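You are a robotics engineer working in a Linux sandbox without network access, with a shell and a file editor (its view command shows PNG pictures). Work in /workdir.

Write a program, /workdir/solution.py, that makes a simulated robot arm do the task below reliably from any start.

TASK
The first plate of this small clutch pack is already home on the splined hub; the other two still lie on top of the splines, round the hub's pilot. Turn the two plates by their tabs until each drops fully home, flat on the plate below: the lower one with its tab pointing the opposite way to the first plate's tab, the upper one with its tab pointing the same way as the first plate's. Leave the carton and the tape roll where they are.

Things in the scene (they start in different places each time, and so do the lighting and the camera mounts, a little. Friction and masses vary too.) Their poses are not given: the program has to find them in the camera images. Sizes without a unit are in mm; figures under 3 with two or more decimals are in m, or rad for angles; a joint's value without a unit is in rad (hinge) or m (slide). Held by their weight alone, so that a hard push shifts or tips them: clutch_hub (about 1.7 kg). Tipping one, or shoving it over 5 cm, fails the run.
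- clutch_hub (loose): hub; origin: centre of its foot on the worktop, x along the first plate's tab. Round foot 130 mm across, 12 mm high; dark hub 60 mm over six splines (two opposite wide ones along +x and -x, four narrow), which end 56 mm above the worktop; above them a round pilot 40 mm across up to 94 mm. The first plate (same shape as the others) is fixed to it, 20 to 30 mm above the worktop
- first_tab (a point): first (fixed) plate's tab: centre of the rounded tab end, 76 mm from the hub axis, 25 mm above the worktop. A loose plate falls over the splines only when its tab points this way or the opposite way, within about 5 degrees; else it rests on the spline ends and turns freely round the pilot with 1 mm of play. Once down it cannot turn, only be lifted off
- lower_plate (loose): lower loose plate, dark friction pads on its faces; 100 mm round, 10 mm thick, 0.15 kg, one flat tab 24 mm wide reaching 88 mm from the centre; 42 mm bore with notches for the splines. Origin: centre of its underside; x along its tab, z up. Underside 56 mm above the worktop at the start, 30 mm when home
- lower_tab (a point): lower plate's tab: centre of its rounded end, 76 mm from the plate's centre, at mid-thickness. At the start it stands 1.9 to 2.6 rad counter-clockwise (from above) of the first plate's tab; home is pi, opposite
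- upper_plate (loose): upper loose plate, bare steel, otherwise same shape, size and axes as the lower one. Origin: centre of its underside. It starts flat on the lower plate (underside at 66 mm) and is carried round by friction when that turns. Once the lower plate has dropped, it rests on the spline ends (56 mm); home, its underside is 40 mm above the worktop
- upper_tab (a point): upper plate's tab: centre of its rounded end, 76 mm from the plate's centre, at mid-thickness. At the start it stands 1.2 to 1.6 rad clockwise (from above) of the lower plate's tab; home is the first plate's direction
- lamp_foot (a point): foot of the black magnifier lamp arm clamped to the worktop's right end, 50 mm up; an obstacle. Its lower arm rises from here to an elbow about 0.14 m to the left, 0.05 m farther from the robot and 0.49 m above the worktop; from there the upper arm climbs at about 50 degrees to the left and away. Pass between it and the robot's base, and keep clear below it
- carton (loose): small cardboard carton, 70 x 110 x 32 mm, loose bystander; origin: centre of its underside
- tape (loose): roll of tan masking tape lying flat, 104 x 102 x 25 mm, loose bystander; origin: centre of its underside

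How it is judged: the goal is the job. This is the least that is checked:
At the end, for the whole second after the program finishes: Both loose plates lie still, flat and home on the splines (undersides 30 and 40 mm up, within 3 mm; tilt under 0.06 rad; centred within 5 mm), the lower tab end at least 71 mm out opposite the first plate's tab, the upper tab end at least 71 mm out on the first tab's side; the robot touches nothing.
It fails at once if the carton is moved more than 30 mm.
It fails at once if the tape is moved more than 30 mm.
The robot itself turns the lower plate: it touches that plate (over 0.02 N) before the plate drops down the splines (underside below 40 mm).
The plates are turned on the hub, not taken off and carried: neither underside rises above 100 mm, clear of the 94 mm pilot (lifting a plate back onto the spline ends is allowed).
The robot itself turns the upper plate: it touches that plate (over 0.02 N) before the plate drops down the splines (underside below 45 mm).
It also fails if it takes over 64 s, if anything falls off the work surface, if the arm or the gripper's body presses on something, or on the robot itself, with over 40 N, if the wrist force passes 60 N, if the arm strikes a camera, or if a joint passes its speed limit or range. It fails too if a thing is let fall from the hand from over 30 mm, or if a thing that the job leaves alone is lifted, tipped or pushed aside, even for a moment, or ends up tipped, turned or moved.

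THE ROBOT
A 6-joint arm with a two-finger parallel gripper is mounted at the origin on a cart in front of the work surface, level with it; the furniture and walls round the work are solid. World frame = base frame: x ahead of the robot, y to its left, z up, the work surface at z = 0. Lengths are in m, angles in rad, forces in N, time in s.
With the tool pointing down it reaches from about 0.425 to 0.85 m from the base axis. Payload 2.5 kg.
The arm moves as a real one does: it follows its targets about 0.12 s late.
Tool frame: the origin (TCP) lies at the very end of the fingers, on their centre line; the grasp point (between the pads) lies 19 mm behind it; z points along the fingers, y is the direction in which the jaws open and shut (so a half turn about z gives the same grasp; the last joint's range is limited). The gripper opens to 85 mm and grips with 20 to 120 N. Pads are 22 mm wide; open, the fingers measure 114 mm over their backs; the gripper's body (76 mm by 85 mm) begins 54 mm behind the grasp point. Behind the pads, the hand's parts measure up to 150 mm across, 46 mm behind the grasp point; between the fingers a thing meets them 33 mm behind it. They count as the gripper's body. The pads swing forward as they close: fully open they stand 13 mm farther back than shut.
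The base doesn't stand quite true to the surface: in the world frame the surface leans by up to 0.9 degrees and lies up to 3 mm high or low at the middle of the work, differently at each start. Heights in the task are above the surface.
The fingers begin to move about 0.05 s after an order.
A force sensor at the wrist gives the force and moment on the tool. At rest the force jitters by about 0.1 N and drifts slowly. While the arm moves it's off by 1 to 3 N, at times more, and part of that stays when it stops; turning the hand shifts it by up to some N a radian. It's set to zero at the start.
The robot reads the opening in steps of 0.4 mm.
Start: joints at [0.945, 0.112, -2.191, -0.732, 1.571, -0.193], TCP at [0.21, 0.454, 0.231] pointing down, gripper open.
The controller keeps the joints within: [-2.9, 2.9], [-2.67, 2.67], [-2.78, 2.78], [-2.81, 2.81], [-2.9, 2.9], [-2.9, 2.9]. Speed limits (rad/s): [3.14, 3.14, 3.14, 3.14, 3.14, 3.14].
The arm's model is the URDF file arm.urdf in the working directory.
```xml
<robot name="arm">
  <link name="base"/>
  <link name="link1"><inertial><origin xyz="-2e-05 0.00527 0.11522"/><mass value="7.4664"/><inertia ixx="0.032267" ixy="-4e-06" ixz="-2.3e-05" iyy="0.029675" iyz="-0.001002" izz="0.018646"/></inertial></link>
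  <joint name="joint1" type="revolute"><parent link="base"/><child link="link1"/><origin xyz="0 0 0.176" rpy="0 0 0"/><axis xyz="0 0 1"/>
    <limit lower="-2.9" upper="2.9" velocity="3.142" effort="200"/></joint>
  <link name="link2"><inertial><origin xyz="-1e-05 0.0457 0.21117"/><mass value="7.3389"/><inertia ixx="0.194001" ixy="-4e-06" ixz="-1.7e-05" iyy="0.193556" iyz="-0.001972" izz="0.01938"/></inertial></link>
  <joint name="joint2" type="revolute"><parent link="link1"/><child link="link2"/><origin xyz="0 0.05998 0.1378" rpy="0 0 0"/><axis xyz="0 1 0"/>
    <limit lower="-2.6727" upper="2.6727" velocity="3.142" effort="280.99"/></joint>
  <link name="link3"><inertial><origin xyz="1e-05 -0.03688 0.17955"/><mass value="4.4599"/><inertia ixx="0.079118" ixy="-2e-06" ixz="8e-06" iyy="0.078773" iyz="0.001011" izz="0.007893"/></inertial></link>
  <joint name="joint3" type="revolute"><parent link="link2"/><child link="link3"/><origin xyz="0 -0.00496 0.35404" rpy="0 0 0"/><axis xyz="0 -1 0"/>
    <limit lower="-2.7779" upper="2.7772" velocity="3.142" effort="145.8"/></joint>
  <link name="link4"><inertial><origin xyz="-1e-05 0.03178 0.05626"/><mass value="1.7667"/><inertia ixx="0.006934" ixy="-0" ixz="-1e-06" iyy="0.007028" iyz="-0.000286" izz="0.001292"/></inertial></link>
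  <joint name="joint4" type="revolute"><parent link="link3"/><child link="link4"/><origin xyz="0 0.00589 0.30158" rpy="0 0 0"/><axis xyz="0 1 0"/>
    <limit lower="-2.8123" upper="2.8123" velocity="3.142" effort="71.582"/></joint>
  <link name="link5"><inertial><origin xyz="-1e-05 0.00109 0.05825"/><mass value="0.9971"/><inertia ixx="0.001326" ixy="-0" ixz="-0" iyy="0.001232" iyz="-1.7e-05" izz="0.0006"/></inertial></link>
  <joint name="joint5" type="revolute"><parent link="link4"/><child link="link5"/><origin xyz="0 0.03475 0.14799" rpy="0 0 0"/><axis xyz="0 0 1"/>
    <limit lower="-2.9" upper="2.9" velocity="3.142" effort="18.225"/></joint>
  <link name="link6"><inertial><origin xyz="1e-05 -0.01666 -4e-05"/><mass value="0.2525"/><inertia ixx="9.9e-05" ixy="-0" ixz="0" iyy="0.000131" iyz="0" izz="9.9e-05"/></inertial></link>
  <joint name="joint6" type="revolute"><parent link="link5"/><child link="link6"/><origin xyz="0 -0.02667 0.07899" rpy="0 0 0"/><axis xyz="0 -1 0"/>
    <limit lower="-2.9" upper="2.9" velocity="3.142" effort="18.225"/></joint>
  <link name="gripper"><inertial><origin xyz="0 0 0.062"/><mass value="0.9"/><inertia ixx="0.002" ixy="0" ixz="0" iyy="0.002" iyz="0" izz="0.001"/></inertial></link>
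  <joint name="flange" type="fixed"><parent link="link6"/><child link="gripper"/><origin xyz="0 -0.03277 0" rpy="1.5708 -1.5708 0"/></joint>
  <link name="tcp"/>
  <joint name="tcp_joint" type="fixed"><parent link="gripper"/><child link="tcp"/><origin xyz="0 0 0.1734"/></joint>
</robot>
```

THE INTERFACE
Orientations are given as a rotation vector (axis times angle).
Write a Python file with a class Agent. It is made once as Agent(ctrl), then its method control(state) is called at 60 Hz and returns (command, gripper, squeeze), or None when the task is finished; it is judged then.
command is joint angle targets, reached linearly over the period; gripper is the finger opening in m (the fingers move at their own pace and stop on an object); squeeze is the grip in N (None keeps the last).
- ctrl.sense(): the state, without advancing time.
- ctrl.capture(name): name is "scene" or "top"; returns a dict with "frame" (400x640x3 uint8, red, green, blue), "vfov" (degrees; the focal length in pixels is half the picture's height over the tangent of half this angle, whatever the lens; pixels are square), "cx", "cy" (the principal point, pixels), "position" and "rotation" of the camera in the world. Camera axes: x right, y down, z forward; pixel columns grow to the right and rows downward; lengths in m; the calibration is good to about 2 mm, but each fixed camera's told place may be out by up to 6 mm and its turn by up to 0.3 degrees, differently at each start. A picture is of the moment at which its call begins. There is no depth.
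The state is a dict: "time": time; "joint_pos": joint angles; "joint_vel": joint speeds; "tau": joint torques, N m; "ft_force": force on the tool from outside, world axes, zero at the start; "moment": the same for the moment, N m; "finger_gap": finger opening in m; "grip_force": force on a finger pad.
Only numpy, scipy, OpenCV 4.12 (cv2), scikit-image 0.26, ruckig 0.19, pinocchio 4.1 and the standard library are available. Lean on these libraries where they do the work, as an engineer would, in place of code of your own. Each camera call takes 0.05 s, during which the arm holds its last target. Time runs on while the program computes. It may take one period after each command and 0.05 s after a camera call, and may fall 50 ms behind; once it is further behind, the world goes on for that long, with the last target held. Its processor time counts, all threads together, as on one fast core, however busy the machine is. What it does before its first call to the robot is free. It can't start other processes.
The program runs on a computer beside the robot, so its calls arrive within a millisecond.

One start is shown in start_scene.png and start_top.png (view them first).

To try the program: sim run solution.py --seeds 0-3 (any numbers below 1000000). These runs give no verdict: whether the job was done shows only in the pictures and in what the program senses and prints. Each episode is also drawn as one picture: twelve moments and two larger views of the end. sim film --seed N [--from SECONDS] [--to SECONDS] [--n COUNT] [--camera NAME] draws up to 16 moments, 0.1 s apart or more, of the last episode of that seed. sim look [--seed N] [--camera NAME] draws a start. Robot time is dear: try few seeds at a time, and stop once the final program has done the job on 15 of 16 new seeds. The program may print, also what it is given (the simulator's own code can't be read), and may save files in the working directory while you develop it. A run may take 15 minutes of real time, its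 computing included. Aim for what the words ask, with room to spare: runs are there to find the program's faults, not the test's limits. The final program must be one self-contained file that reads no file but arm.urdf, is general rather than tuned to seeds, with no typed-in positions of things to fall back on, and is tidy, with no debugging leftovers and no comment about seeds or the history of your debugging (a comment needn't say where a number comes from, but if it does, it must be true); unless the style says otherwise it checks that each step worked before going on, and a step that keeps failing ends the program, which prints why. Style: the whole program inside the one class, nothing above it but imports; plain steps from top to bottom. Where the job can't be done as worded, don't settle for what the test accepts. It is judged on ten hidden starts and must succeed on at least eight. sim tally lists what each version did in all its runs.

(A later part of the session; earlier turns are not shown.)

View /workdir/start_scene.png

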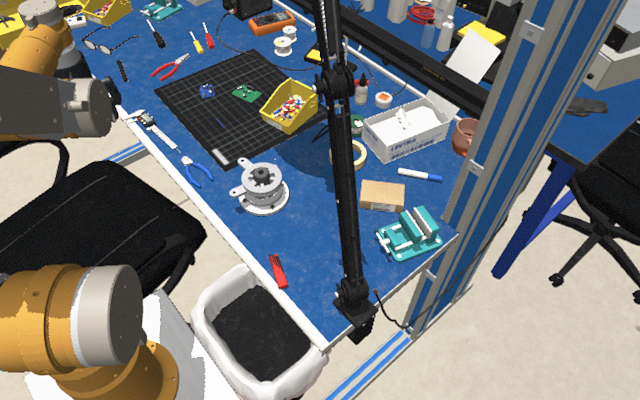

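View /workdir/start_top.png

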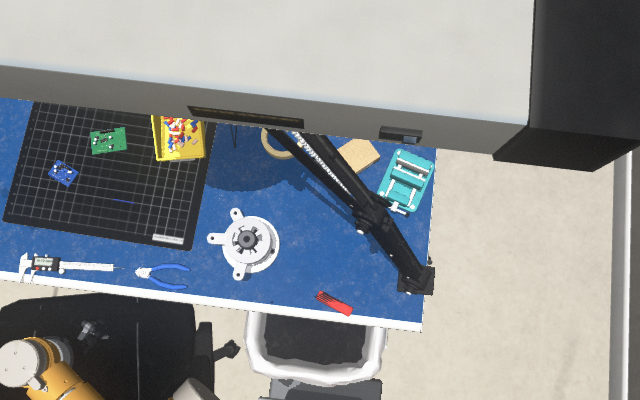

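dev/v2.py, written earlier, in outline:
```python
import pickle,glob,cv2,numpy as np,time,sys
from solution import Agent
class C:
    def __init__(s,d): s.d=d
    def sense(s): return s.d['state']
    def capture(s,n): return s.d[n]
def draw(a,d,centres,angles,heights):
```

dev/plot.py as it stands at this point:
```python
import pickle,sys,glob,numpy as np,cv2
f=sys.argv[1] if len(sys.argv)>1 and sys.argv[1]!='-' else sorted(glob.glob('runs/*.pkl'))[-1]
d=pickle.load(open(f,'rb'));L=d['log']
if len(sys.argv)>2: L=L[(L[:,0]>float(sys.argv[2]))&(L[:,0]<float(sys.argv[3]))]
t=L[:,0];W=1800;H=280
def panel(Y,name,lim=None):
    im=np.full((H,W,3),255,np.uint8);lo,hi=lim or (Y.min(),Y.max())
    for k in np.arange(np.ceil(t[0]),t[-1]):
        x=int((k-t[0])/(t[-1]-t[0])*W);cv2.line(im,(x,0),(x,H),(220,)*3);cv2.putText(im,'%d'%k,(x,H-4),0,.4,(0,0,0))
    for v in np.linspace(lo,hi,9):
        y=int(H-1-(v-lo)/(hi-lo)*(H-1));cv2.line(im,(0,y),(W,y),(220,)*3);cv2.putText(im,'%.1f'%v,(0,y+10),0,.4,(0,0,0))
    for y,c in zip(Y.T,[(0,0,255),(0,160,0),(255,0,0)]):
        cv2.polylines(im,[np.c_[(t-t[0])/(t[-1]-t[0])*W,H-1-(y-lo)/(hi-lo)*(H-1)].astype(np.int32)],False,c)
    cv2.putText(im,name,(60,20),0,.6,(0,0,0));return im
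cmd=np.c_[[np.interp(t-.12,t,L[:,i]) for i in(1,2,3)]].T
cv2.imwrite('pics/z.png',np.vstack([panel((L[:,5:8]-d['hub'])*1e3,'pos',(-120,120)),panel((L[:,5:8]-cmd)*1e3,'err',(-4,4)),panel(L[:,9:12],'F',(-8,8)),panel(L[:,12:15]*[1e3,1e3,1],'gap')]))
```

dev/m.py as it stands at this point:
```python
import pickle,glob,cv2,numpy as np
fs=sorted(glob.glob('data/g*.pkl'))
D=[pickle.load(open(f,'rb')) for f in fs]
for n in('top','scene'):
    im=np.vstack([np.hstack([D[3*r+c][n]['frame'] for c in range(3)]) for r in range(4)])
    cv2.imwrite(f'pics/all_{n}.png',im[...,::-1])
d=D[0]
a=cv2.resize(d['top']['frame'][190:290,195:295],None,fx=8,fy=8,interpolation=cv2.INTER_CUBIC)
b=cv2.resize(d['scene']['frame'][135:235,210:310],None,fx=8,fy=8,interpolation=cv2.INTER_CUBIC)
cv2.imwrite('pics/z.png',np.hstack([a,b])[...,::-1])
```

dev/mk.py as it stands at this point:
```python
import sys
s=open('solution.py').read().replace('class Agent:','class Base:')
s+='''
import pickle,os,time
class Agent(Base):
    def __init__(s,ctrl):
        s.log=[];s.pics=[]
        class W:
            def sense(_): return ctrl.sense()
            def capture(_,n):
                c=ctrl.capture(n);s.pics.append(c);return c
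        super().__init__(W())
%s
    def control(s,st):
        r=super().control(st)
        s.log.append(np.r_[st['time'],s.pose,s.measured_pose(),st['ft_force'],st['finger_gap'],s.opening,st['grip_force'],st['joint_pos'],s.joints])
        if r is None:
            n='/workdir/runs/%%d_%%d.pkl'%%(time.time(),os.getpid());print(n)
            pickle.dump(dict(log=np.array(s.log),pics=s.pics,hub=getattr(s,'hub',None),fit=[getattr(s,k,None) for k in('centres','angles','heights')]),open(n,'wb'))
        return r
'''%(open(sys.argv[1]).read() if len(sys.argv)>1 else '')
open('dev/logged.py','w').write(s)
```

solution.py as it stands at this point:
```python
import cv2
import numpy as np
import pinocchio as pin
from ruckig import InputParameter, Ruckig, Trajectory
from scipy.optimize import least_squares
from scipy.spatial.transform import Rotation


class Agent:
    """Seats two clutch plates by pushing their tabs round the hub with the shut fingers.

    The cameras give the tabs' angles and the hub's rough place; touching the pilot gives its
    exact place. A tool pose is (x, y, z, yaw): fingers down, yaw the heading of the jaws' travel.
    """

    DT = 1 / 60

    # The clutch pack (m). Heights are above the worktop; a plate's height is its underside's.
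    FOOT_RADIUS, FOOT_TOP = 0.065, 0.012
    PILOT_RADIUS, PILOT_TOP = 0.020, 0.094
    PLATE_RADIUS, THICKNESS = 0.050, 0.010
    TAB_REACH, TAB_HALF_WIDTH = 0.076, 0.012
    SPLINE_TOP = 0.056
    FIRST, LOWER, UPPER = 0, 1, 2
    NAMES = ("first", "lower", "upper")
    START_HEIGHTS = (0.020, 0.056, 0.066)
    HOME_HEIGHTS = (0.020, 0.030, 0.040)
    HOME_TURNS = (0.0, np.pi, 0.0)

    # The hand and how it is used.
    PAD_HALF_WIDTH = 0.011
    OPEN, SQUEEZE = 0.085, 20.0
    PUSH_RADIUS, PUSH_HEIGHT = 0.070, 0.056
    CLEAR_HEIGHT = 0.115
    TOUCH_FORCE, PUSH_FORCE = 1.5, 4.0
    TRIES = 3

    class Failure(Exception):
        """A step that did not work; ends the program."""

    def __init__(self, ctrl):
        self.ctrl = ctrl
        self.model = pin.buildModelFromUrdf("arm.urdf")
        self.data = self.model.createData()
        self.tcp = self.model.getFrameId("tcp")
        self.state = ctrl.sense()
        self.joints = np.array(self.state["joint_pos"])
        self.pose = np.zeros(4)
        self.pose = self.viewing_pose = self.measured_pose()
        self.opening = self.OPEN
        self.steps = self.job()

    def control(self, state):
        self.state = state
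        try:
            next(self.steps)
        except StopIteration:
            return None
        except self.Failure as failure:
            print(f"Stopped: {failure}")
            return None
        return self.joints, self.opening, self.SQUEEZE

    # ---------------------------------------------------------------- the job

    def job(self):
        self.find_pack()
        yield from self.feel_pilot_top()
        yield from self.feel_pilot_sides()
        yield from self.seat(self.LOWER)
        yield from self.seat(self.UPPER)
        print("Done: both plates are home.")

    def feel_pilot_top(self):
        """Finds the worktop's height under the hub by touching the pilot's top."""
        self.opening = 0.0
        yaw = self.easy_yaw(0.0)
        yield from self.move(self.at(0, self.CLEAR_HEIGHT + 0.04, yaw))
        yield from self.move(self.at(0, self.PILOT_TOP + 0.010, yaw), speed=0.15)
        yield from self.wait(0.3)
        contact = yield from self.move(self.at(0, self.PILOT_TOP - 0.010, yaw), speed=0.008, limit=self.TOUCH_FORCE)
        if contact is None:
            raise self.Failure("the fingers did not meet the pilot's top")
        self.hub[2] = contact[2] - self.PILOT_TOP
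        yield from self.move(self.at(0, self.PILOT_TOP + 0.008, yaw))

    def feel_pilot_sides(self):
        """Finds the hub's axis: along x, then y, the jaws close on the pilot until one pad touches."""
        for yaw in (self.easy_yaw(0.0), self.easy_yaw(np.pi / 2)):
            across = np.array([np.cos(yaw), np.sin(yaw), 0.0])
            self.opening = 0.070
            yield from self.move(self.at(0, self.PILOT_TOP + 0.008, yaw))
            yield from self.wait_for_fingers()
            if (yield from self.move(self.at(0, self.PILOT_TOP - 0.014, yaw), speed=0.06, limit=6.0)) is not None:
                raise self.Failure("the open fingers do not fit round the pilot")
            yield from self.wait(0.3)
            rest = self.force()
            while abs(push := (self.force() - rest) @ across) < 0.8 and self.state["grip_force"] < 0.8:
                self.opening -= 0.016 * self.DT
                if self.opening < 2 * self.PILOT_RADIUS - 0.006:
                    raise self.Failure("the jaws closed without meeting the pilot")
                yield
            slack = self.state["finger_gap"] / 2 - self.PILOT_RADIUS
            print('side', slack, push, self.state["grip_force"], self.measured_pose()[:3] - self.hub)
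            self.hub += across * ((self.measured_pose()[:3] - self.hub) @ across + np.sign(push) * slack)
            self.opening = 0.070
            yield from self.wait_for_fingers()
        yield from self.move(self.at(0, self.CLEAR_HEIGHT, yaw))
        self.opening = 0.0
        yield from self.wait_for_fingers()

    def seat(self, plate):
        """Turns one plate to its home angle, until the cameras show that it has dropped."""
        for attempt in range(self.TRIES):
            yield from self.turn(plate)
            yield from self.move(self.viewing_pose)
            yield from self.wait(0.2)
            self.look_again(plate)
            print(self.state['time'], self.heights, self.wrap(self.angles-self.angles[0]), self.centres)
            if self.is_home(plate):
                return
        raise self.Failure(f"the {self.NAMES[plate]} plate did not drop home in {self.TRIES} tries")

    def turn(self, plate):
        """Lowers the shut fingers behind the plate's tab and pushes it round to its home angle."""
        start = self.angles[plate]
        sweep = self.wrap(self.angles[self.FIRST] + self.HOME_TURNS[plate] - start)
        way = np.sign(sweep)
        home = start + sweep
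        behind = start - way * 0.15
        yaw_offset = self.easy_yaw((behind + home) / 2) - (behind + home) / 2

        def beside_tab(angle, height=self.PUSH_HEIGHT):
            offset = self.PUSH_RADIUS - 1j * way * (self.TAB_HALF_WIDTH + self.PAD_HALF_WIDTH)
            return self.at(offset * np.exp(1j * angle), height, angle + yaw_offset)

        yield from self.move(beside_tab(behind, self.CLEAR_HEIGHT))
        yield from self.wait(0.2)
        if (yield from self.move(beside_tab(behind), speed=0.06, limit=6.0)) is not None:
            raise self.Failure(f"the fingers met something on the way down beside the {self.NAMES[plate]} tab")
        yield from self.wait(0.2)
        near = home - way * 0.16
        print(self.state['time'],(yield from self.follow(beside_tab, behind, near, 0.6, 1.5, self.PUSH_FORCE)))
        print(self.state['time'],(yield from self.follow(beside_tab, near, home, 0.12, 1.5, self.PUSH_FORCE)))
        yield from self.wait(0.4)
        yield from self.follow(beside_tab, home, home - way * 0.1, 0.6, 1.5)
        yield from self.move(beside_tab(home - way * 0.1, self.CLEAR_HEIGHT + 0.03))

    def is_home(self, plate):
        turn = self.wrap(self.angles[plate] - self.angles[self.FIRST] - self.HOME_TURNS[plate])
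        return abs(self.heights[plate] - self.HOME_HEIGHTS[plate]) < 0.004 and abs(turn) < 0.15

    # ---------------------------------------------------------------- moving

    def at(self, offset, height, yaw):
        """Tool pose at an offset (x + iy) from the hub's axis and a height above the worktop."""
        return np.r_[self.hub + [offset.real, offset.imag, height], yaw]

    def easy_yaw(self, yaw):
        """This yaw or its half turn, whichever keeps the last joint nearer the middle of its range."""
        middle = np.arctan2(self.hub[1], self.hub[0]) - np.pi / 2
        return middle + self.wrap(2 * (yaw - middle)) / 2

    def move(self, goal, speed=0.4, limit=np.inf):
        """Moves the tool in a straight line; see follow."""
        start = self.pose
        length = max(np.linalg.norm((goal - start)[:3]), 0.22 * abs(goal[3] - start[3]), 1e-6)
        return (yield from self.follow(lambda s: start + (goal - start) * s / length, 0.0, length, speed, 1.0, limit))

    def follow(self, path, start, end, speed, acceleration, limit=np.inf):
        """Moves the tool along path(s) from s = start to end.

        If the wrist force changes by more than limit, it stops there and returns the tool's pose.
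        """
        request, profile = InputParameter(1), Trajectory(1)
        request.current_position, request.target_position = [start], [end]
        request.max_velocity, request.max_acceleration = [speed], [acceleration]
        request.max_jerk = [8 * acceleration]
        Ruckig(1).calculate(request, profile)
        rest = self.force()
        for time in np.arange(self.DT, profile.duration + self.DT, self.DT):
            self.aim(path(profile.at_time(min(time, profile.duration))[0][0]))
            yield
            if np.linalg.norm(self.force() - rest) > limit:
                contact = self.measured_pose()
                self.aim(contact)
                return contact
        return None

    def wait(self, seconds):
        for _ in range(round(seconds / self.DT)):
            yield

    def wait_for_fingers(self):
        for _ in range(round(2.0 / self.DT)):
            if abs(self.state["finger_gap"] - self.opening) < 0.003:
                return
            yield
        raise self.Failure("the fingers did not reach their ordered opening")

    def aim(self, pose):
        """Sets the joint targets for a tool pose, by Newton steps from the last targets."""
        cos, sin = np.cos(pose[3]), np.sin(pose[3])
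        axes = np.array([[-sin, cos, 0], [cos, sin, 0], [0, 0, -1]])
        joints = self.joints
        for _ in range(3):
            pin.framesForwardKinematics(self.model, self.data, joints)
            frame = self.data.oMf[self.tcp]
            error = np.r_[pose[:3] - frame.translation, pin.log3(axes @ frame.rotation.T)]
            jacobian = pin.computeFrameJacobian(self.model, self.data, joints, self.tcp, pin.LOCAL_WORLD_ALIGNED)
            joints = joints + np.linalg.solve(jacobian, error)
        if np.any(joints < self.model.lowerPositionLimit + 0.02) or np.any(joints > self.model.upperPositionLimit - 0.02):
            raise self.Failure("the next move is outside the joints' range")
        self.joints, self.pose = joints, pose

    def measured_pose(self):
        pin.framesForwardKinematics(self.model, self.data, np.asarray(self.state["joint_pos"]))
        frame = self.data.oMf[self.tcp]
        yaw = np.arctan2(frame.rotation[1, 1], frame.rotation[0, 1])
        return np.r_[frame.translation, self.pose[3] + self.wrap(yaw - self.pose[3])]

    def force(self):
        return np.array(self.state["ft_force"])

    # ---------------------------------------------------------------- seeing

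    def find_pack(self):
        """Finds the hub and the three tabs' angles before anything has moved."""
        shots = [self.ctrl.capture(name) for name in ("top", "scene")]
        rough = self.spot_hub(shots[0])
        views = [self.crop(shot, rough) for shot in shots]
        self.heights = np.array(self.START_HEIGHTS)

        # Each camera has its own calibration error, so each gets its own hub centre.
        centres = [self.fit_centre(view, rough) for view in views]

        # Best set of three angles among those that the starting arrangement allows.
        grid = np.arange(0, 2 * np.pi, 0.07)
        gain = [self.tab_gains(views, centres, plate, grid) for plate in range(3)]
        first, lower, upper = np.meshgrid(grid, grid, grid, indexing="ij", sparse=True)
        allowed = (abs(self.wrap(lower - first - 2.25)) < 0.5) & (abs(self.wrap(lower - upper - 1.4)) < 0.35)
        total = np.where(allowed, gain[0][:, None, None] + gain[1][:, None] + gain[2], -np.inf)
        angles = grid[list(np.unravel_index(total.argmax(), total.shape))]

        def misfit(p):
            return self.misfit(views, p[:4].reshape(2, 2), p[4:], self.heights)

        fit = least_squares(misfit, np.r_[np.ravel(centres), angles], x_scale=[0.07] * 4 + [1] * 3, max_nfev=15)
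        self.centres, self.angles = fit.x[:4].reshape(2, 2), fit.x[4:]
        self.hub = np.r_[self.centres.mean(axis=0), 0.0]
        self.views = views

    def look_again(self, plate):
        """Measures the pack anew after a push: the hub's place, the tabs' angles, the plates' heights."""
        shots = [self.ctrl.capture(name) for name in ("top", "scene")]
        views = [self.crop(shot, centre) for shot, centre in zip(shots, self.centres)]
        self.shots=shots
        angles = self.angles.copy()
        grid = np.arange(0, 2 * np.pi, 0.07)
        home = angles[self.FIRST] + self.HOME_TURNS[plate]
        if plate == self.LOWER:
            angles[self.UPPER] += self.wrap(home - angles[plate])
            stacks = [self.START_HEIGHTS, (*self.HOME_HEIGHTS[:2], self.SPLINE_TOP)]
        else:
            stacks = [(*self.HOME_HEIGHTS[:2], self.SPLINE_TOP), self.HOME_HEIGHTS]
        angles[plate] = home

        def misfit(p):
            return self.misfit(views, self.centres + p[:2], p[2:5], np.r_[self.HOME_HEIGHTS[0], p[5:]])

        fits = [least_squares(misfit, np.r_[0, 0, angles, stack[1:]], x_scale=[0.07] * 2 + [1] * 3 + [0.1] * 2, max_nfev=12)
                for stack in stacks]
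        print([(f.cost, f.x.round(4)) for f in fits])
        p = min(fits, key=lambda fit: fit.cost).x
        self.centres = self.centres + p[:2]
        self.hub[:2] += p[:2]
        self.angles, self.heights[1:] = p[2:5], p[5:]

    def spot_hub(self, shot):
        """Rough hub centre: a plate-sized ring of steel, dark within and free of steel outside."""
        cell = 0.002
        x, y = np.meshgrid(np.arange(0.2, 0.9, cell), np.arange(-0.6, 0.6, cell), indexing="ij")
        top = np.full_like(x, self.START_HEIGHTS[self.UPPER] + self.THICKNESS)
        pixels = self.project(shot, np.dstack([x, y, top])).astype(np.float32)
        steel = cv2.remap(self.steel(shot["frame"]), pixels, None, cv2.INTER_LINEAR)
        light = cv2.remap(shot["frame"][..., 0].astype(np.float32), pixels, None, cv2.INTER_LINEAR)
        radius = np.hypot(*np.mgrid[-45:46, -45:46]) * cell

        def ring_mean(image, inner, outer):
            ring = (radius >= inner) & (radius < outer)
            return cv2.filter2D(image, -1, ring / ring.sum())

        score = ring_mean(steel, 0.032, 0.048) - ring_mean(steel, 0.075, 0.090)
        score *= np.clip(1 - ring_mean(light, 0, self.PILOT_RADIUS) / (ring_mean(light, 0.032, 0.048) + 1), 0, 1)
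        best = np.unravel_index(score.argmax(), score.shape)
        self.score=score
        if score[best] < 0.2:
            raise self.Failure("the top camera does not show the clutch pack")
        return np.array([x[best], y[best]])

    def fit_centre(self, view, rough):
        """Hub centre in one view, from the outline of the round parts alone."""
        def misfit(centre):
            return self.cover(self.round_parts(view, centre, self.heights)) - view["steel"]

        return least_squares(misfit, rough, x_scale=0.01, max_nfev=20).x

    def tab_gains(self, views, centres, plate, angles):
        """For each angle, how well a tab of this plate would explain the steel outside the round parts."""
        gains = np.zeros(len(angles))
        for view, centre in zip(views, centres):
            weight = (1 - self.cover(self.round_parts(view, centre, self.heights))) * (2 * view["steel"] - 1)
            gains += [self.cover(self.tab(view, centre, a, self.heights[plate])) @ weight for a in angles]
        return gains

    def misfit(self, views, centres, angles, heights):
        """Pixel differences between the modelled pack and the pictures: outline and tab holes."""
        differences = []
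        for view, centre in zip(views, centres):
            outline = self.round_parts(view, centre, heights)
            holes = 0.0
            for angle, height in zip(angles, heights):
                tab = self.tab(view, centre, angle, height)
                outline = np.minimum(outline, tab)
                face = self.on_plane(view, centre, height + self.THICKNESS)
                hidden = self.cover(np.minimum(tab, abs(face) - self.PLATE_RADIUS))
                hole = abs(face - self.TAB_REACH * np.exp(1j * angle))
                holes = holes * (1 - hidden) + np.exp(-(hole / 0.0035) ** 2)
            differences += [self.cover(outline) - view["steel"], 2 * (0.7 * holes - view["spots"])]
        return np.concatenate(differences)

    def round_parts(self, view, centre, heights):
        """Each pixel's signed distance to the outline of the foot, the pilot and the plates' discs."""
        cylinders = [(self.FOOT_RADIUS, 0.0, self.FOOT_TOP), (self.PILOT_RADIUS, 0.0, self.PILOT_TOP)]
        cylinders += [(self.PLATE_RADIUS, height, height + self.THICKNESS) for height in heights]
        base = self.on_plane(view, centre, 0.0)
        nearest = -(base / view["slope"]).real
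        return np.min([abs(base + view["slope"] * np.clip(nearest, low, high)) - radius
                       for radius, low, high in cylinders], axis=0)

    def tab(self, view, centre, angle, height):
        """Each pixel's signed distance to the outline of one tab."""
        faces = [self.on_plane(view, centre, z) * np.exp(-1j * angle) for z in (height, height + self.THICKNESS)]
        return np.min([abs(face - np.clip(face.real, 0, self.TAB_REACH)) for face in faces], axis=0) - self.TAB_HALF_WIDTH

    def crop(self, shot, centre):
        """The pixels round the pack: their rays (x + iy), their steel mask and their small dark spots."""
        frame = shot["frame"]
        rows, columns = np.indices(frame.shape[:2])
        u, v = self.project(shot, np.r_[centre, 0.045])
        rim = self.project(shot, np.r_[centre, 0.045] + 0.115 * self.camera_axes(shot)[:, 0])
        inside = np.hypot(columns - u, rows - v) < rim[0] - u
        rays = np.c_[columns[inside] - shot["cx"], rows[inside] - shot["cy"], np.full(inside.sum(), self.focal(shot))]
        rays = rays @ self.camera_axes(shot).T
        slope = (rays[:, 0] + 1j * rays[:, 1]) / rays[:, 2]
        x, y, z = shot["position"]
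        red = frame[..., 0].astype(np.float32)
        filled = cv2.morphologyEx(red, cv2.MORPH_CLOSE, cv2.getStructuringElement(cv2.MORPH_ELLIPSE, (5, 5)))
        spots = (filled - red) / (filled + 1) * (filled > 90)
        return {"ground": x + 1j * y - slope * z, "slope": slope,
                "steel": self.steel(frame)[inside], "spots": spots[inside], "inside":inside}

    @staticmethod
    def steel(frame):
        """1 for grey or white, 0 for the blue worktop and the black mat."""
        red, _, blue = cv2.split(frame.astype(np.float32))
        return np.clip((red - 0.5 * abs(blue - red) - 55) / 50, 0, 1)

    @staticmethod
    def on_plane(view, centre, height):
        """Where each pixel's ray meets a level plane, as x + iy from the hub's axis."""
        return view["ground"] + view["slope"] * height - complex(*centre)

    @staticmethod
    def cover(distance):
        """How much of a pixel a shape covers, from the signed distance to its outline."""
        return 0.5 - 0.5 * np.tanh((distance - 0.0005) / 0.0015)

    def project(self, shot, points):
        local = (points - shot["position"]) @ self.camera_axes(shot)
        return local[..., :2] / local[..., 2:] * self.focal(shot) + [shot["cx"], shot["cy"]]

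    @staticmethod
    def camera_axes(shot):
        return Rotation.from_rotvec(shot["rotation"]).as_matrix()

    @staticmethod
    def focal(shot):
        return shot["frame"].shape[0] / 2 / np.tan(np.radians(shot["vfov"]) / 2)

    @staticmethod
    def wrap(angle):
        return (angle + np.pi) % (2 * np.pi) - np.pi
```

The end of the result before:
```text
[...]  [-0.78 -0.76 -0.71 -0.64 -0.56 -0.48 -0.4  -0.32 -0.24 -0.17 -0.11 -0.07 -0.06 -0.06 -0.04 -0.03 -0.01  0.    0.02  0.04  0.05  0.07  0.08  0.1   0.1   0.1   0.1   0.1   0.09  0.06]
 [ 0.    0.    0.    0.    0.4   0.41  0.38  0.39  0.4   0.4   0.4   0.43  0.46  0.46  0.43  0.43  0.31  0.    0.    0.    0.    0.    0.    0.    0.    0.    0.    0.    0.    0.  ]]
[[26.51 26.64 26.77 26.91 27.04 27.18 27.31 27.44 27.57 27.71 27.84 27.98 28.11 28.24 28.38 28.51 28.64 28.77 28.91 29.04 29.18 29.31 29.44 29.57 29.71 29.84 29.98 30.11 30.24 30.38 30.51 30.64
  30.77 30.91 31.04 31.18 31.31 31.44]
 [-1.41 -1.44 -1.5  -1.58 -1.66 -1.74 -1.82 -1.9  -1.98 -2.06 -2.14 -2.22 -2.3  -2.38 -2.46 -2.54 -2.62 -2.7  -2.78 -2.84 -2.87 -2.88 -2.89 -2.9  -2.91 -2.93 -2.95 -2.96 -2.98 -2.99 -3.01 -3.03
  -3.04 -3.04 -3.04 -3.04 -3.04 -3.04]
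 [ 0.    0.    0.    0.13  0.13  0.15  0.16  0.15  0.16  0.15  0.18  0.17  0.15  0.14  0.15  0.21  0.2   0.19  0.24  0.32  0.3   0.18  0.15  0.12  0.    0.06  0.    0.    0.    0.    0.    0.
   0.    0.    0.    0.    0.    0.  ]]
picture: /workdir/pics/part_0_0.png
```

```bash
cd /workdir; cat > solution.py <<'E'
import cv2
import numpy as np
import pinocchio as pin
from ruckig import InputParameter, Ruckig, Trajectory
from scipy.optimize import least_squares
from scipy.spatial.transform import Rotation


class Agent:
    """Seats two clutch plates by pushing their tabs round the hub with the shut fingers.

    The cameras give the tabs' angles and the hub's rough place; touching the pilot gives its
    exact place. A tool pose is (x, y, z, yaw): fingers down, yaw the heading of the jaws' travel.
    The steps are generators that yield once per control period.
    """

    DT = 1 / 60

    # The clutch pack. Heights are above the worktop; a plate's height is that of its underside.
    FOOT_RADIUS, FOOT_TOP = 0.065, 0.012
    PILOT_RADIUS, PILOT_TOP = 0.020, 0.094
    PLATE_RADIUS, THICKNESS = 0.050, 0.010
    TAB_REACH, TAB_HALF_WIDTH = 0.076, 0.012
    SPLINE_TOP = 0.056
    FIRST, LOWER, UPPER = 0, 1, 2
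    NAMES = ("first", "lower", "upper")
    START_HEIGHTS = (0.020, 0.056, 0.066)
    HOME_HEIGHTS = (0.020, 0.030, 0.040)
    HOME_TURNS = (0.0, np.pi, 0.0)

    # The hand and how it is used.
    PAD_HALF_WIDTH = 0.011
    SQUEEZE = 20.0
    PILOT_OPENING = 0.070
    PUSH_RADIUS = 0.070
    CLEAR_HEIGHT = 0.115
    TOUCH_FORCE, BLOCKED_FORCE = 0.15, 2.0  # on a pad
    WRIST_FORCE = 10.0
    TRIES = 3

    class Failure(Exception):
        """A step that did not work; ends the program."""

    def __init__(self, ctrl):
        self.ctrl = ctrl
        self.model = pin.buildModelFromUrdf("arm.urdf")
        self.data = self.model.createData()
        self.tcp = self.model.getFrameId("tcp")
        self.state = ctrl.sense()
        self.joints = np.array(self.state["joint_pos"])
        self.opening = self.state["finger_gap"]
        self.pose = self.viewing_pose = self.measured_pose(near_yaw=0.0)
        self.hub = None  # centre of the hub's foot, as the arm finds it
        self.centres = None  # the hub's axis as each camera sees it
        self.angles = None  # headings of the three tabs
        self.heights = np.array(self.START_HEIGHTS)
        self.steps = self.job()

    def control(self, state):
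        self.state = state
        try:
            next(self.steps)
        except StopIteration:
            return None
        except self.Failure as failure:
            print(f"Stopped: {failure}.")
            return None
        return self.joints, self.opening, self.SQUEEZE

    # ---------------------------------------------------------------- the job

    def job(self):
        self.find_pack()
        yield from self.feel_pilot_top()
        yield from self.feel_pilot_sides()
        yield from self.seat(self.LOWER)
        yield from self.seat(self.UPPER)
        if not self.is_home(self.LOWER):
            raise self.Failure("the lower plate is no longer home")
        print("Done: both plates are home.")

    def feel_pilot_top(self):
        """Finds the worktop's height under the hub by touching the pilot's top."""
        yaw = self.easy_yaw(0.0)
        self.opening = 0.0
        yield from self.move(self.at(0, self.CLEAR_HEIGHT + 0.03, yaw))
        yield from self.wait_for_fingers()
        yield from self.move(self.at(0, self.PILOT_TOP + 0.012, yaw), speed=0.15)
        yield from self.wait(0.2)
        if (yield from self.slide(self.at(0, self.PILOT_TOP - 0.012, yaw), 0.008, self.TOUCH_FORCE)):
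            raise self.Failure("the fingers did not meet the pilot's top")
        self.hub[2] = self.pose[2] - self.PILOT_TOP
        yield from self.back_off(self.at(0, self.PILOT_TOP + 0.008, yaw))

    def feel_pilot_sides(self):
        """Finds the hub's axis: along x, then y, the jaws close on the pilot until one pad touches."""
        yield from self.set_fingers(self.PILOT_OPENING)
        for yaw in (self.easy_yaw(0.0), self.easy_yaw(np.pi / 2)):
            across = np.array([np.cos(yaw), np.sin(yaw), 0.0])
            yield from self.move(self.at(0, self.PILOT_TOP + 0.008, yaw))
            yield from self.move(self.at(0, self.PILOT_TOP - 0.014, yaw), speed=0.06)
            yield from self.wait(0.3)

            free = [self.force()]
            while self.state["grip_force"] < self.TOUCH_FORCE:
                self.opening -= 0.016 * self.DT
                if self.opening < 2 * self.PILOT_RADIUS - 0.006:
                    raise self.Failure("the jaws closed without meeting the pilot")
                free.append(self.force())
                yield
            slack = self.state["finger_gap"] / 2 - self.PILOT_RADIUS

            # The pilot pushes the hand towards the side on which it stands.
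            pressed = []
            for _ in range(8):
                yield
                pressed.append(self.force())
            side = np.sign((np.mean(pressed, axis=0) - np.mean(free[-20:], axis=0)) @ across)
            self.hub += side * slack * across
            yield from self.set_fingers(self.PILOT_OPENING)
        yield from self.move(self.at(0, self.CLEAR_HEIGHT, yaw))
        yield from self.set_fingers(0.0)

    def seat(self, plate):
        """Turns one plate by its tab until the cameras show that it has dropped home."""
        for attempt in range(self.TRIES):
            yield from self.turn(plate, overshoot=0.05 * attempt)
            yield from self.move(self.viewing_pose)
            yield from self.wait(0.2)
            self.look_again(plate)
            print(f"The {self.NAMES[plate]} plate lies {1000 * self.heights[plate]:.1f} mm up, "
                  f"{np.degrees(self.turn_left(plate)):.1f} degrees from home.")
            if self.is_home(plate):
                return
        raise self.Failure(f"the {self.NAMES[plate]} plate did not drop home in {self.TRIES} tries")

    def turn(self, plate, overshoot):
        """Lowers the shut fingers behind the plate's tab and pushes it round to its home angle.

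        The fingertips stay above the plate's home, so the tab falls clear of them as it drops.
        """
        way = np.copysign(1.0, self.turn_left(plate))
        start = self.angles[plate]
        end = start + self.turn_left(plate) + way * overshoot
        behind = start - way * 0.15
        slow_from = end - way * min(0.25, abs(end - behind))
        yaw_offset = self.easy_yaw((behind + end) / 2) - (behind + end) / 2
        push_height = np.clip(self.heights[plate], self.HOME_HEIGHTS[plate] + self.THICKNESS + 0.003, self.SPLINE_TOP)

        def beside_tab(angle, height=push_height):
            offset = self.PUSH_RADIUS - 1j * way * (self.TAB_HALF_WIDTH + self.PAD_HALF_WIDTH)
            return self.at(offset * np.exp(1j * angle), height, angle + yaw_offset)

        yield from self.move(beside_tab(behind, self.CLEAR_HEIGHT))
        if (yield from self.slide(beside_tab(behind), 0.06, self.TOUCH_FORCE)):
            if (yield from self.follow(beside_tab, behind, slow_from, 0.6, self.BLOCKED_FORCE)):
                yield from self.follow(beside_tab, slow_from, end, 0.14, self.BLOCKED_FORCE)
            yield from self.wait(0.4)
            reached = self.pose[3] - yaw_offset
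            self.angles[plate:] += way * max(way * (reached - start), 0.0)
            yield from self.back_off(beside_tab(reached - way * 0.1))
        yield from self.back_off(np.r_[self.pose[:2], self.hub[2] + self.CLEAR_HEIGHT + 0.02, self.pose[3]])

    def turn_left(self, plate):
        """The angle from the plate's tab to its home direction."""
        return self.wrap(self.angles[self.FIRST] + self.HOME_TURNS[plate] - self.angles[plate])

    def is_home(self, plate):
        return abs(self.heights[plate] - self.HOME_HEIGHTS[plate]) < 0.003 and abs(self.turn_left(plate)) < 0.15

    # ---------------------------------------------------------------- moving

    def at(self, offset, height, yaw):
        """Tool pose at an offset (x + iy) from the hub's axis and a height above the worktop."""
        return np.r_[self.hub + [offset.real, offset.imag, height], yaw]

    def easy_yaw(self, yaw):
        """This yaw or its half turn, whichever keeps the last joint nearer the middle of its range."""
        middle = np.arctan2(self.hub[1], self.hub[0]) - np.pi / 2
        return middle + self.wrap(2 * (yaw - middle)) / 2

    def move(self, goal, speed=0.4):
        """A straight move on which the hand should meet nothing."""
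        if not (yield from self.slide(goal, speed, self.BLOCKED_FORCE)):
            raise self.Failure("the hand met something in its way")

    def back_off(self, goal):
        """A straight move away from whatever the fingers touch."""
        if not (yield from self.slide(goal, 0.2, np.inf, wrist_limit=3 * self.WRIST_FORCE)):
            raise self.Failure("the hand is caught on something")

    def slide(self, goal, speed, pad_limit, wrist_limit=WRIST_FORCE):
        """Follows the straight line to a pose, a radian of yaw counting as 0.22 m of the way."""
        start = self.pose
        length = max(np.linalg.norm((goal - start)[:3]), 0.22 * abs(goal[3] - start[3]), 1e-6)
        return (yield from self.follow(lambda s: start + (goal - start) * s / length,
                                       0.0, length, speed, pad_limit, wrist_limit))

    def follow(self, path, start, end, speed, pad_limit, wrist_limit=WRIST_FORCE):
        """Moves the tool along path(s) from s = start to end; False if a force stopped it short."""
        request, profile = InputParameter(1), Trajectory(1)
        request.current_position, request.target_position = [start], [end]
        request.max_velocity, request.max_acceleration, request.max_jerk = [speed], [1.0], [8.0]
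        Ruckig(1).calculate(request, profile)
        rest = self.force()
        for time in np.arange(self.DT, profile.duration + self.DT, self.DT):
            self.aim(path(profile.at_time(min(time, profile.duration))[0][0]))
            yield
            if self.state["grip_force"] > pad_limit or np.linalg.norm(self.force() - rest) > wrist_limit:
                self.aim(self.measured_pose(near_yaw=self.pose[3]))
                return False
        return True

    def wait(self, seconds):
        for _ in range(round(seconds / self.DT)):
            yield

    def set_fingers(self, opening):
        self.opening = opening
        yield from self.wait_for_fingers()

    def wait_for_fingers(self):
        for _ in range(round(2.0 / self.DT)):
            if abs(self.state["finger_gap"] - self.opening) < 0.003:
                return
            yield
        raise self.Failure("the fingers did not reach their ordered opening")

    def aim(self, pose):
        """Sets the joint targets for a tool pose, by Newton steps from the last targets."""
        cos, sin = np.cos(pose[3]), np.sin(pose[3])
        axes = np.array([[-sin, cos, 0], [cos, sin, 0], [0, 0, -1]])
        joints = self.joints
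        for _ in range(3):
            pin.framesForwardKinematics(self.model, self.data, joints)
            frame = self.data.oMf[self.tcp]
            error = np.r_[pose[:3] - frame.translation, pin.log3(axes @ frame.rotation.T)]
            jacobian = pin.computeFrameJacobian(self.model, self.data, joints, self.tcp, pin.LOCAL_WORLD_ALIGNED)
            joints = joints + np.linalg.solve(jacobian, error)
        if np.any(abs(joints) > self.model.upperPositionLimit - 0.02):
            raise self.Failure("the next move is outside the joints' range")
        self.joints, self.pose = joints, pose

    def measured_pose(self, near_yaw):
        pin.framesForwardKinematics(self.model, self.data, np.asarray(self.state["joint_pos"]))
        frame = self.data.oMf[self.tcp]
        yaw = np.arctan2(frame.rotation[1, 1], frame.rotation[0, 1])
        return np.r_[frame.translation, near_yaw + self.wrap(yaw - near_yaw)]

    def force(self):
        return np.array(self.state["ft_force"])

    # ---------------------------------------------------------------- seeing

    def find_pack(self):
        """Finds the hub and the three tabs' angles before anything has moved."""
        shots = [self.ctrl.capture(name) for name in ("top", "scene")]
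        rough = self.spot_hub(shots[0])
        views = [self.crop(shot, rough) for shot in shots]

        # Each camera has its own calibration error, so each gets its own hub centre.
        centres = [self.fit_centre(view, rough) for view in views]

        # The best three angles among those that the starting arrangement allows.
        grid = np.arange(0, 2 * np.pi, 0.07)
        gains = [self.tab_gains(views, centres, height, grid) for height in self.heights]
        first, lower, upper = np.ix_(grid, grid, grid)
        allowed = (abs(self.wrap(lower - first - 2.25)) < 0.5) & (abs(self.wrap(lower - upper - 1.4)) < 0.35)
        total = np.where(allowed, sum(np.ix_(*gains)), -np.inf)
        angles = grid[list(np.unravel_index(total.argmax(), total.shape))]

        def misfit(p):
            return self.misfit(views, p[:4].reshape(2, 2), p[4:], self.heights)

        fit = least_squares(misfit, np.r_[np.ravel(centres), angles], x_scale=[0.07] * 4 + [1] * 3, max_nfev=15)
        self.centres, self.angles = fit.x[:4].reshape(2, 2), fit.x[4:]
        if np.linalg.norm(self.centres[0] - self.centres[1]) > 0.03:
            raise self.Failure("the two cameras disagree about where the hub is")
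        self.check_tabs(views[0])
        self.hub = np.r_[self.centres.mean(axis=0), 0.0]

    def look_again(self, plate):
        """Measures the pack anew after a push: the hub's place, the tabs' angles, the plates' heights."""
        views = [self.crop(self.ctrl.capture(name), centre) for name, centre in zip(("top", "scene"), self.centres)]

        def misfit(p):
            return self.misfit(views, self.centres + p[:2], p[2:5], np.r_[self.heights[self.FIRST], p[5:]])

        # One fit starts from the plate having dropped, one from its still resting on the spline ends.
        stacks = (self.START_HEIGHTS[1:], (self.HOME_HEIGHTS[self.LOWER], self.SPLINE_TOP), self.HOME_HEIGHTS[1:])
        fits = []
        for stack in stacks[plate - 1:plate + 1]:
            guess = np.r_[0.0, 0.0, self.angles, stack]
            for turned in range(plate, 3):
                options = guess + np.outer(np.linspace(-0.7, 0.7, 15), np.eye(7)[2 + turned])
                guess = min(options, key=lambda p: np.sum(misfit(p) ** 2))
            fits.append(least_squares(misfit, guess, x_scale=[0.07] * 2 + [1] * 3 + [0.1] * 2, max_nfev=10))
        best = min(fits, key=lambda fit: fit.cost).x
        self.centres += best[:2]
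        self.hub[:2] += best[:2]
        self.angles, self.heights[1:] = best[2:5], best[5:]
        self.check_tabs(views[0])

    def check_tabs(self, top_view):
        """Fails unless the top camera shows steel at each tab's end as fitted."""
        for name, angle, height in zip(self.NAMES, self.angles, self.heights):
            face = self.on_plane(top_view, self.centres[0], height + self.THICKNESS)
            tab_end = abs(face - self.TAB_REACH * np.exp(1j * angle)) < self.TAB_HALF_WIDTH
            if not tab_end.any() or top_view["steel"][tab_end].mean() < 0.6:
                raise self.Failure(f"the top camera does not show the {name} plate's tab")

    def spot_hub(self, shot):
        """Rough hub centre within the arm's reach: a ring of steel, dark within, no steel round it."""
        cell = 0.002
        x, y = np.meshgrid(np.arange(0.0, 0.9, cell), np.arange(-0.9, 0.9, cell), indexing="ij")
        top = np.full_like(x, self.START_HEIGHTS[self.UPPER] + self.THICKNESS)
        pixels = self.project(shot, np.dstack([x, y, top])).astype(np.float32)
        steel = cv2.remap(self.steel(shot["frame"]), pixels, None, cv2.INTER_LINEAR)
        light = cv2.remap(shot["frame"][..., 0].astype(np.float32), pixels, None, cv2.INTER_LINEAR)
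        radius = np.hypot(*np.mgrid[-45:46, -45:46]) * cell

        def ring_mean(image, inner, outer):
            ring = (radius >= inner) & (radius < outer)
            return cv2.filter2D(image, -1, ring / ring.sum())

        score = ring_mean(steel, 0.032, 0.048) - ring_mean(steel, 0.075, 0.090)
        score *= np.clip(1 - ring_mean(light, 0, self.PILOT_RADIUS) / (ring_mean(light, 0.032, 0.048) + 1), 0, 1)
        score *= (np.hypot(x, y) > 0.425) & (np.hypot(x, y) < 0.85)
        best = np.unravel_index(score.argmax(), score.shape)
        if score[best] < 0.2:
            raise self.Failure("the top camera does not show the clutch pack")
        return np.array([x[best], y[best]])

    def fit_centre(self, view, rough):
        """Hub centre in one view, from the outline of the round parts alone."""
        def misfit(centre):
            return self.cover(self.round_parts(view, centre, self.heights)) - view["steel"]

        return least_squares(misfit, rough, x_scale=0.01, max_nfev=20).x

    def tab_gains(self, views, centres, height, angles):
        """For each angle, how well a tab at this height would explain the steel outside the round parts."""
        gains = np.zeros(len(angles))
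        for view, centre in zip(views, centres):
            weight = (1 - self.cover(self.round_parts(view, centre, self.heights))) * (2 * view["steel"] - 1)
            gains += [self.cover(self.tab(view, centre, angle, height)) @ weight for angle in angles]
        return gains

    def misfit(self, views, centres, angles, heights):
        """Pixel differences between the modelled pack and the pictures: outline and tab holes."""
        differences = []
        for view, centre in zip(views, centres):
            outline = self.round_parts(view, centre, heights)
            holes = 0.0
            for angle, height in zip(angles, heights):
                tab = self.tab(view, centre, angle, height)
                outline = np.minimum(outline, tab)
                face = self.on_plane(view, centre, height + self.THICKNESS)
                hidden = self.cover(np.minimum(tab, abs(face) - self.PLATE_RADIUS))
                hole = abs(face - self.TAB_REACH * np.exp(1j * angle))
                holes = holes * (1 - hidden) + 0.7 * np.exp(-(hole / 0.0035) ** 2)
            differences += [self.cover(outline) - view["steel"], 2 * (holes - view["spots"])]
        return np.concatenate(differences)

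    def round_parts(self, view, centre, heights):
        """Each pixel's signed distance to the outline of the foot, the pilot and the plates' discs."""
        cylinders = [(self.FOOT_RADIUS, 0.0, self.FOOT_TOP), (self.PILOT_RADIUS, 0.0, self.PILOT_TOP)]
        cylinders += [(self.PLATE_RADIUS, height, height + self.THICKNESS) for height in heights]
        base = self.on_plane(view, centre, 0.0)
        nearest = -(base / view["slope"]).real
        return np.min([abs(base + view["slope"] * np.clip(nearest, low, high)) - radius
                       for radius, low, high in cylinders], axis=0)

    def tab(self, view, centre, angle, height):
        """Each pixel's signed distance to the outline of one tab."""
        faces = [self.on_plane(view, centre, z) * np.exp(-1j * angle) for z in (height, height + self.THICKNESS)]
        to_midline = [abs(face - np.clip(face.real, 0, self.TAB_REACH)) for face in faces]
        return np.minimum(*to_midline) - self.TAB_HALF_WIDTH

    def crop(self, shot, centre):
        """The pixels round the pack: their rays (as x + iy), their steel mask and their small dark spots."""
        frame, axes = shot["frame"], self.camera_axes(shot)
        middle = np.r_[centre, self.PILOT_TOP / 2]
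        u, v = self.project(shot, middle)
        rim_u, _ = self.project(shot, middle + 0.115 * axes[:, 0])
        rows, columns = np.indices(frame.shape[:2])
        inside = np.hypot(columns - u, rows - v) < rim_u - u

        rays = np.c_[columns[inside] - shot["cx"], rows[inside] - shot["cy"], np.full(inside.sum(), self.focal(shot))]
        rays = rays @ axes.T
        slope = (rays[:, 0] + 1j * rays[:, 1]) / rays[:, 2]
        x, y, z = shot["position"]

        red = frame[..., 0].astype(np.float32)
        filled = cv2.morphologyEx(red, cv2.MORPH_CLOSE, cv2.getStructuringElement(cv2.MORPH_ELLIPSE, (5, 5)))
        spots = (filled - red) / (filled + 1) * (filled > 90)
        return {"ground": x + 1j * y - slope * z, "slope": slope,
                "steel": self.steel(frame)[inside], "spots": spots[inside]}

    def project(self, shot, points):
        local = (points - shot["position"]) @ self.camera_axes(shot)
        return local[..., :2] / local[..., 2:] * self.focal(shot) + [shot["cx"], shot["cy"]]

    @staticmethod
    def steel(frame):
        """1 for grey or white, 0 for the blue worktop and the black mat."""
        red, _, blue = cv2.split(frame.astype(np.float32))
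        return np.clip((red - 0.5 * abs(blue - red) - 55) / 50, 0, 1)

    @staticmethod
    def on_plane(view, centre, height):
        """Where each pixel's ray meets a level plane, as x + iy from the hub's axis."""
        return view["ground"] + view["slope"] * height - complex(*centre)

    @staticmethod
    def cover(distance):
        """How much of a pixel a shape covers, from the signed distance to its outline."""
        return 0.5 - 0.5 * np.tanh((distance - 0.0005) / 0.0015)

    @staticmethod
    def camera_axes(shot):
        return Rotation.from_rotvec(shot["rotation"]).as_matrix()

    @staticmethod
    def focal(shot):
        return shot["frame"].shape[0] / 2 / np.tan(np.radians(shot["vfov"]) / 2)

    @staticmethod
    def wrap(angle):
        return (angle + np.pi) % (2 * np.pi) - np.pi
E
sed -i 's/s.measured_pose()/s.measured_pose(s.pose[3])/' dev/mk.py
cat > dev/sum.py <<'E'
import pickle,glob,sys,numpy as np,cv2
sys.path[:0]=['.','dev']
from solution import Agent
from v2 import draw,C
np.set_printoptions(precision=1,suppress=True,linewidth=200)
fs=sorted(glob.glob('runs/*.pkl'))[-int(sys.argv[1]):];rows=[]
for f in fs:
    d=pickle.load(open(f,'rb'));L=d['log'];P=d['pics'];st=pickle.load(open('data/g0_922.pkl','rb'))['state']
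    a=Agent(C(dict(top=P[0],scene=P[1],state=st)));a.find_pack();c,an,h=d['fit']
    low=L[:,7]-d['hub'][2]<.06
    print(f[-9:],'touch corr',(d['hub']-a.hub)*1e3,'hub moved',(c-a.centres)[0]*1e3,'turned %.1f'%np.degrees(an[0]-a.angles[0]),'h',h[1:]*1e3,'push pad max %.2f'%L[low,14].max(),'Fmax free %.1f'%np.linalg.norm(L[L[:,14]==0,9:12],axis=1).max(),'q',abs(L[:,15:21]).max(0)[[2,5]])
    rows.append(draw(a,dict(top=P[-2],scene=P[-1]),c,an,h))
if len(rows)%2: rows.append(rows[0]*0)
im=np.vstack([np.hstack(rows[i:i+2]) for i in range(0,len(rows),2)])
cv2.imwrite('pics/z.png',im[...,::-1])
E
python dev/mk.py; sim run dev/logged.py --seeds 1-4; python dev/sum.py 4
```

View /workdir/pics/z.png

```text
seed 1: ran (38.08 s, 2.17 s of it while the program computed)
  peaks (forces smoothed over 0.04 s; joint_speed as a share of its limit): {'wrist_N': 7.3, 'joint_speed': 0.58}
  printed:
    The lower plate lies 28.8 mm up, 3.6 degrees from home.
    The upper plate lies 40.1 mm up, 0.2 degrees from home.
    Done: both plates are home.
    /workdir/runs/1799219892_1257.pkl
seed 2: ran (37.65 s, 1.9 s of it while the program computed)
  peaks (forces smoothed over 0.04 s; joint_speed as a share of its limit): {'wrist_N': 8.32, 'joint_speed': 0.58}
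  printed:
    The lower plate lies 30.6 mm up, 4.2 degrees from home.
    The upper plate lies 38.8 mm up, -2.1 degrees from home.
    Done: both plates are home.
    /workdir/runs/1799219891_1253.pkl
seed 3: ran (38.13 s, 2.12 s of it while the program computed)
  peaks (forces smoothed over 0.04 s; joint_speed as a share of its limit): {'wrist_N': 8.31, 'joint_speed': 0.62}
  printed:
    The lower plate lies 28.8 mm up, 3.6 degrees from home.
    The upper plate lies 39.9 mm up, -4.1 degrees from home.
    Done: both plates are home.
    /workdir/runs/1799219890_1255.pkl
seed 4: ran (37.68 s, 1.84 s of it while the program computed)
  peaks (forces smoothed over 0.04 s; joint_speed as a share of its limit): {'wrist_N': 7.85, 'joint_speed': 0.58}
  printed:
    The lower plate lies 28.7 mm up, 4.0 degrees from home.
    The upper plate lies 38.3 mm up, -0.5 degrees from home.
    Done: both plates are home.
    /workdir/runs/1799219902_1254.pkl
seed 1 drawn, picture: /workdir/pics/film_17_1.png
seed 2 drawn, picture: /workdir/pics/film_17_2.png
seed 3 drawn, picture: /workdir/pics/film_17_3.png
seed 4 drawn, picture: /workdir/pics/film_17_4.png
4 run
_1255.pkl touch corr [-0.2  4.3 -3.6] hub moved [-0.  -0.1] turned -0.1 h [28.6 39.9] push pad max 0.50 Fmax free 2.8 q [2.5 1.8]
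_1253.pkl touch corr [-1.5 -4.1  0.5] hub moved [-0.1  0.2] turned -0.0 h [31.  38.8] push pad max 0.44 Fmax free 3.3 q [2.5 1.9]
_1257.pkl touch corr [ 0.5 -3.2  0.9] hub moved [-0.4  0.2] turned -0.1 h [29.1 40.1] push pad max 0.60 Fmax free 3.4 q [2.3 2.3]
_1254.pkl touch corr [ 4.  -1.8  3.2] hub moved [-0.3 -0. ] turned -0.2 h [29.2 38.3] push pad max 0.37 Fmax free 3.2 q [2.4 1.8]
```

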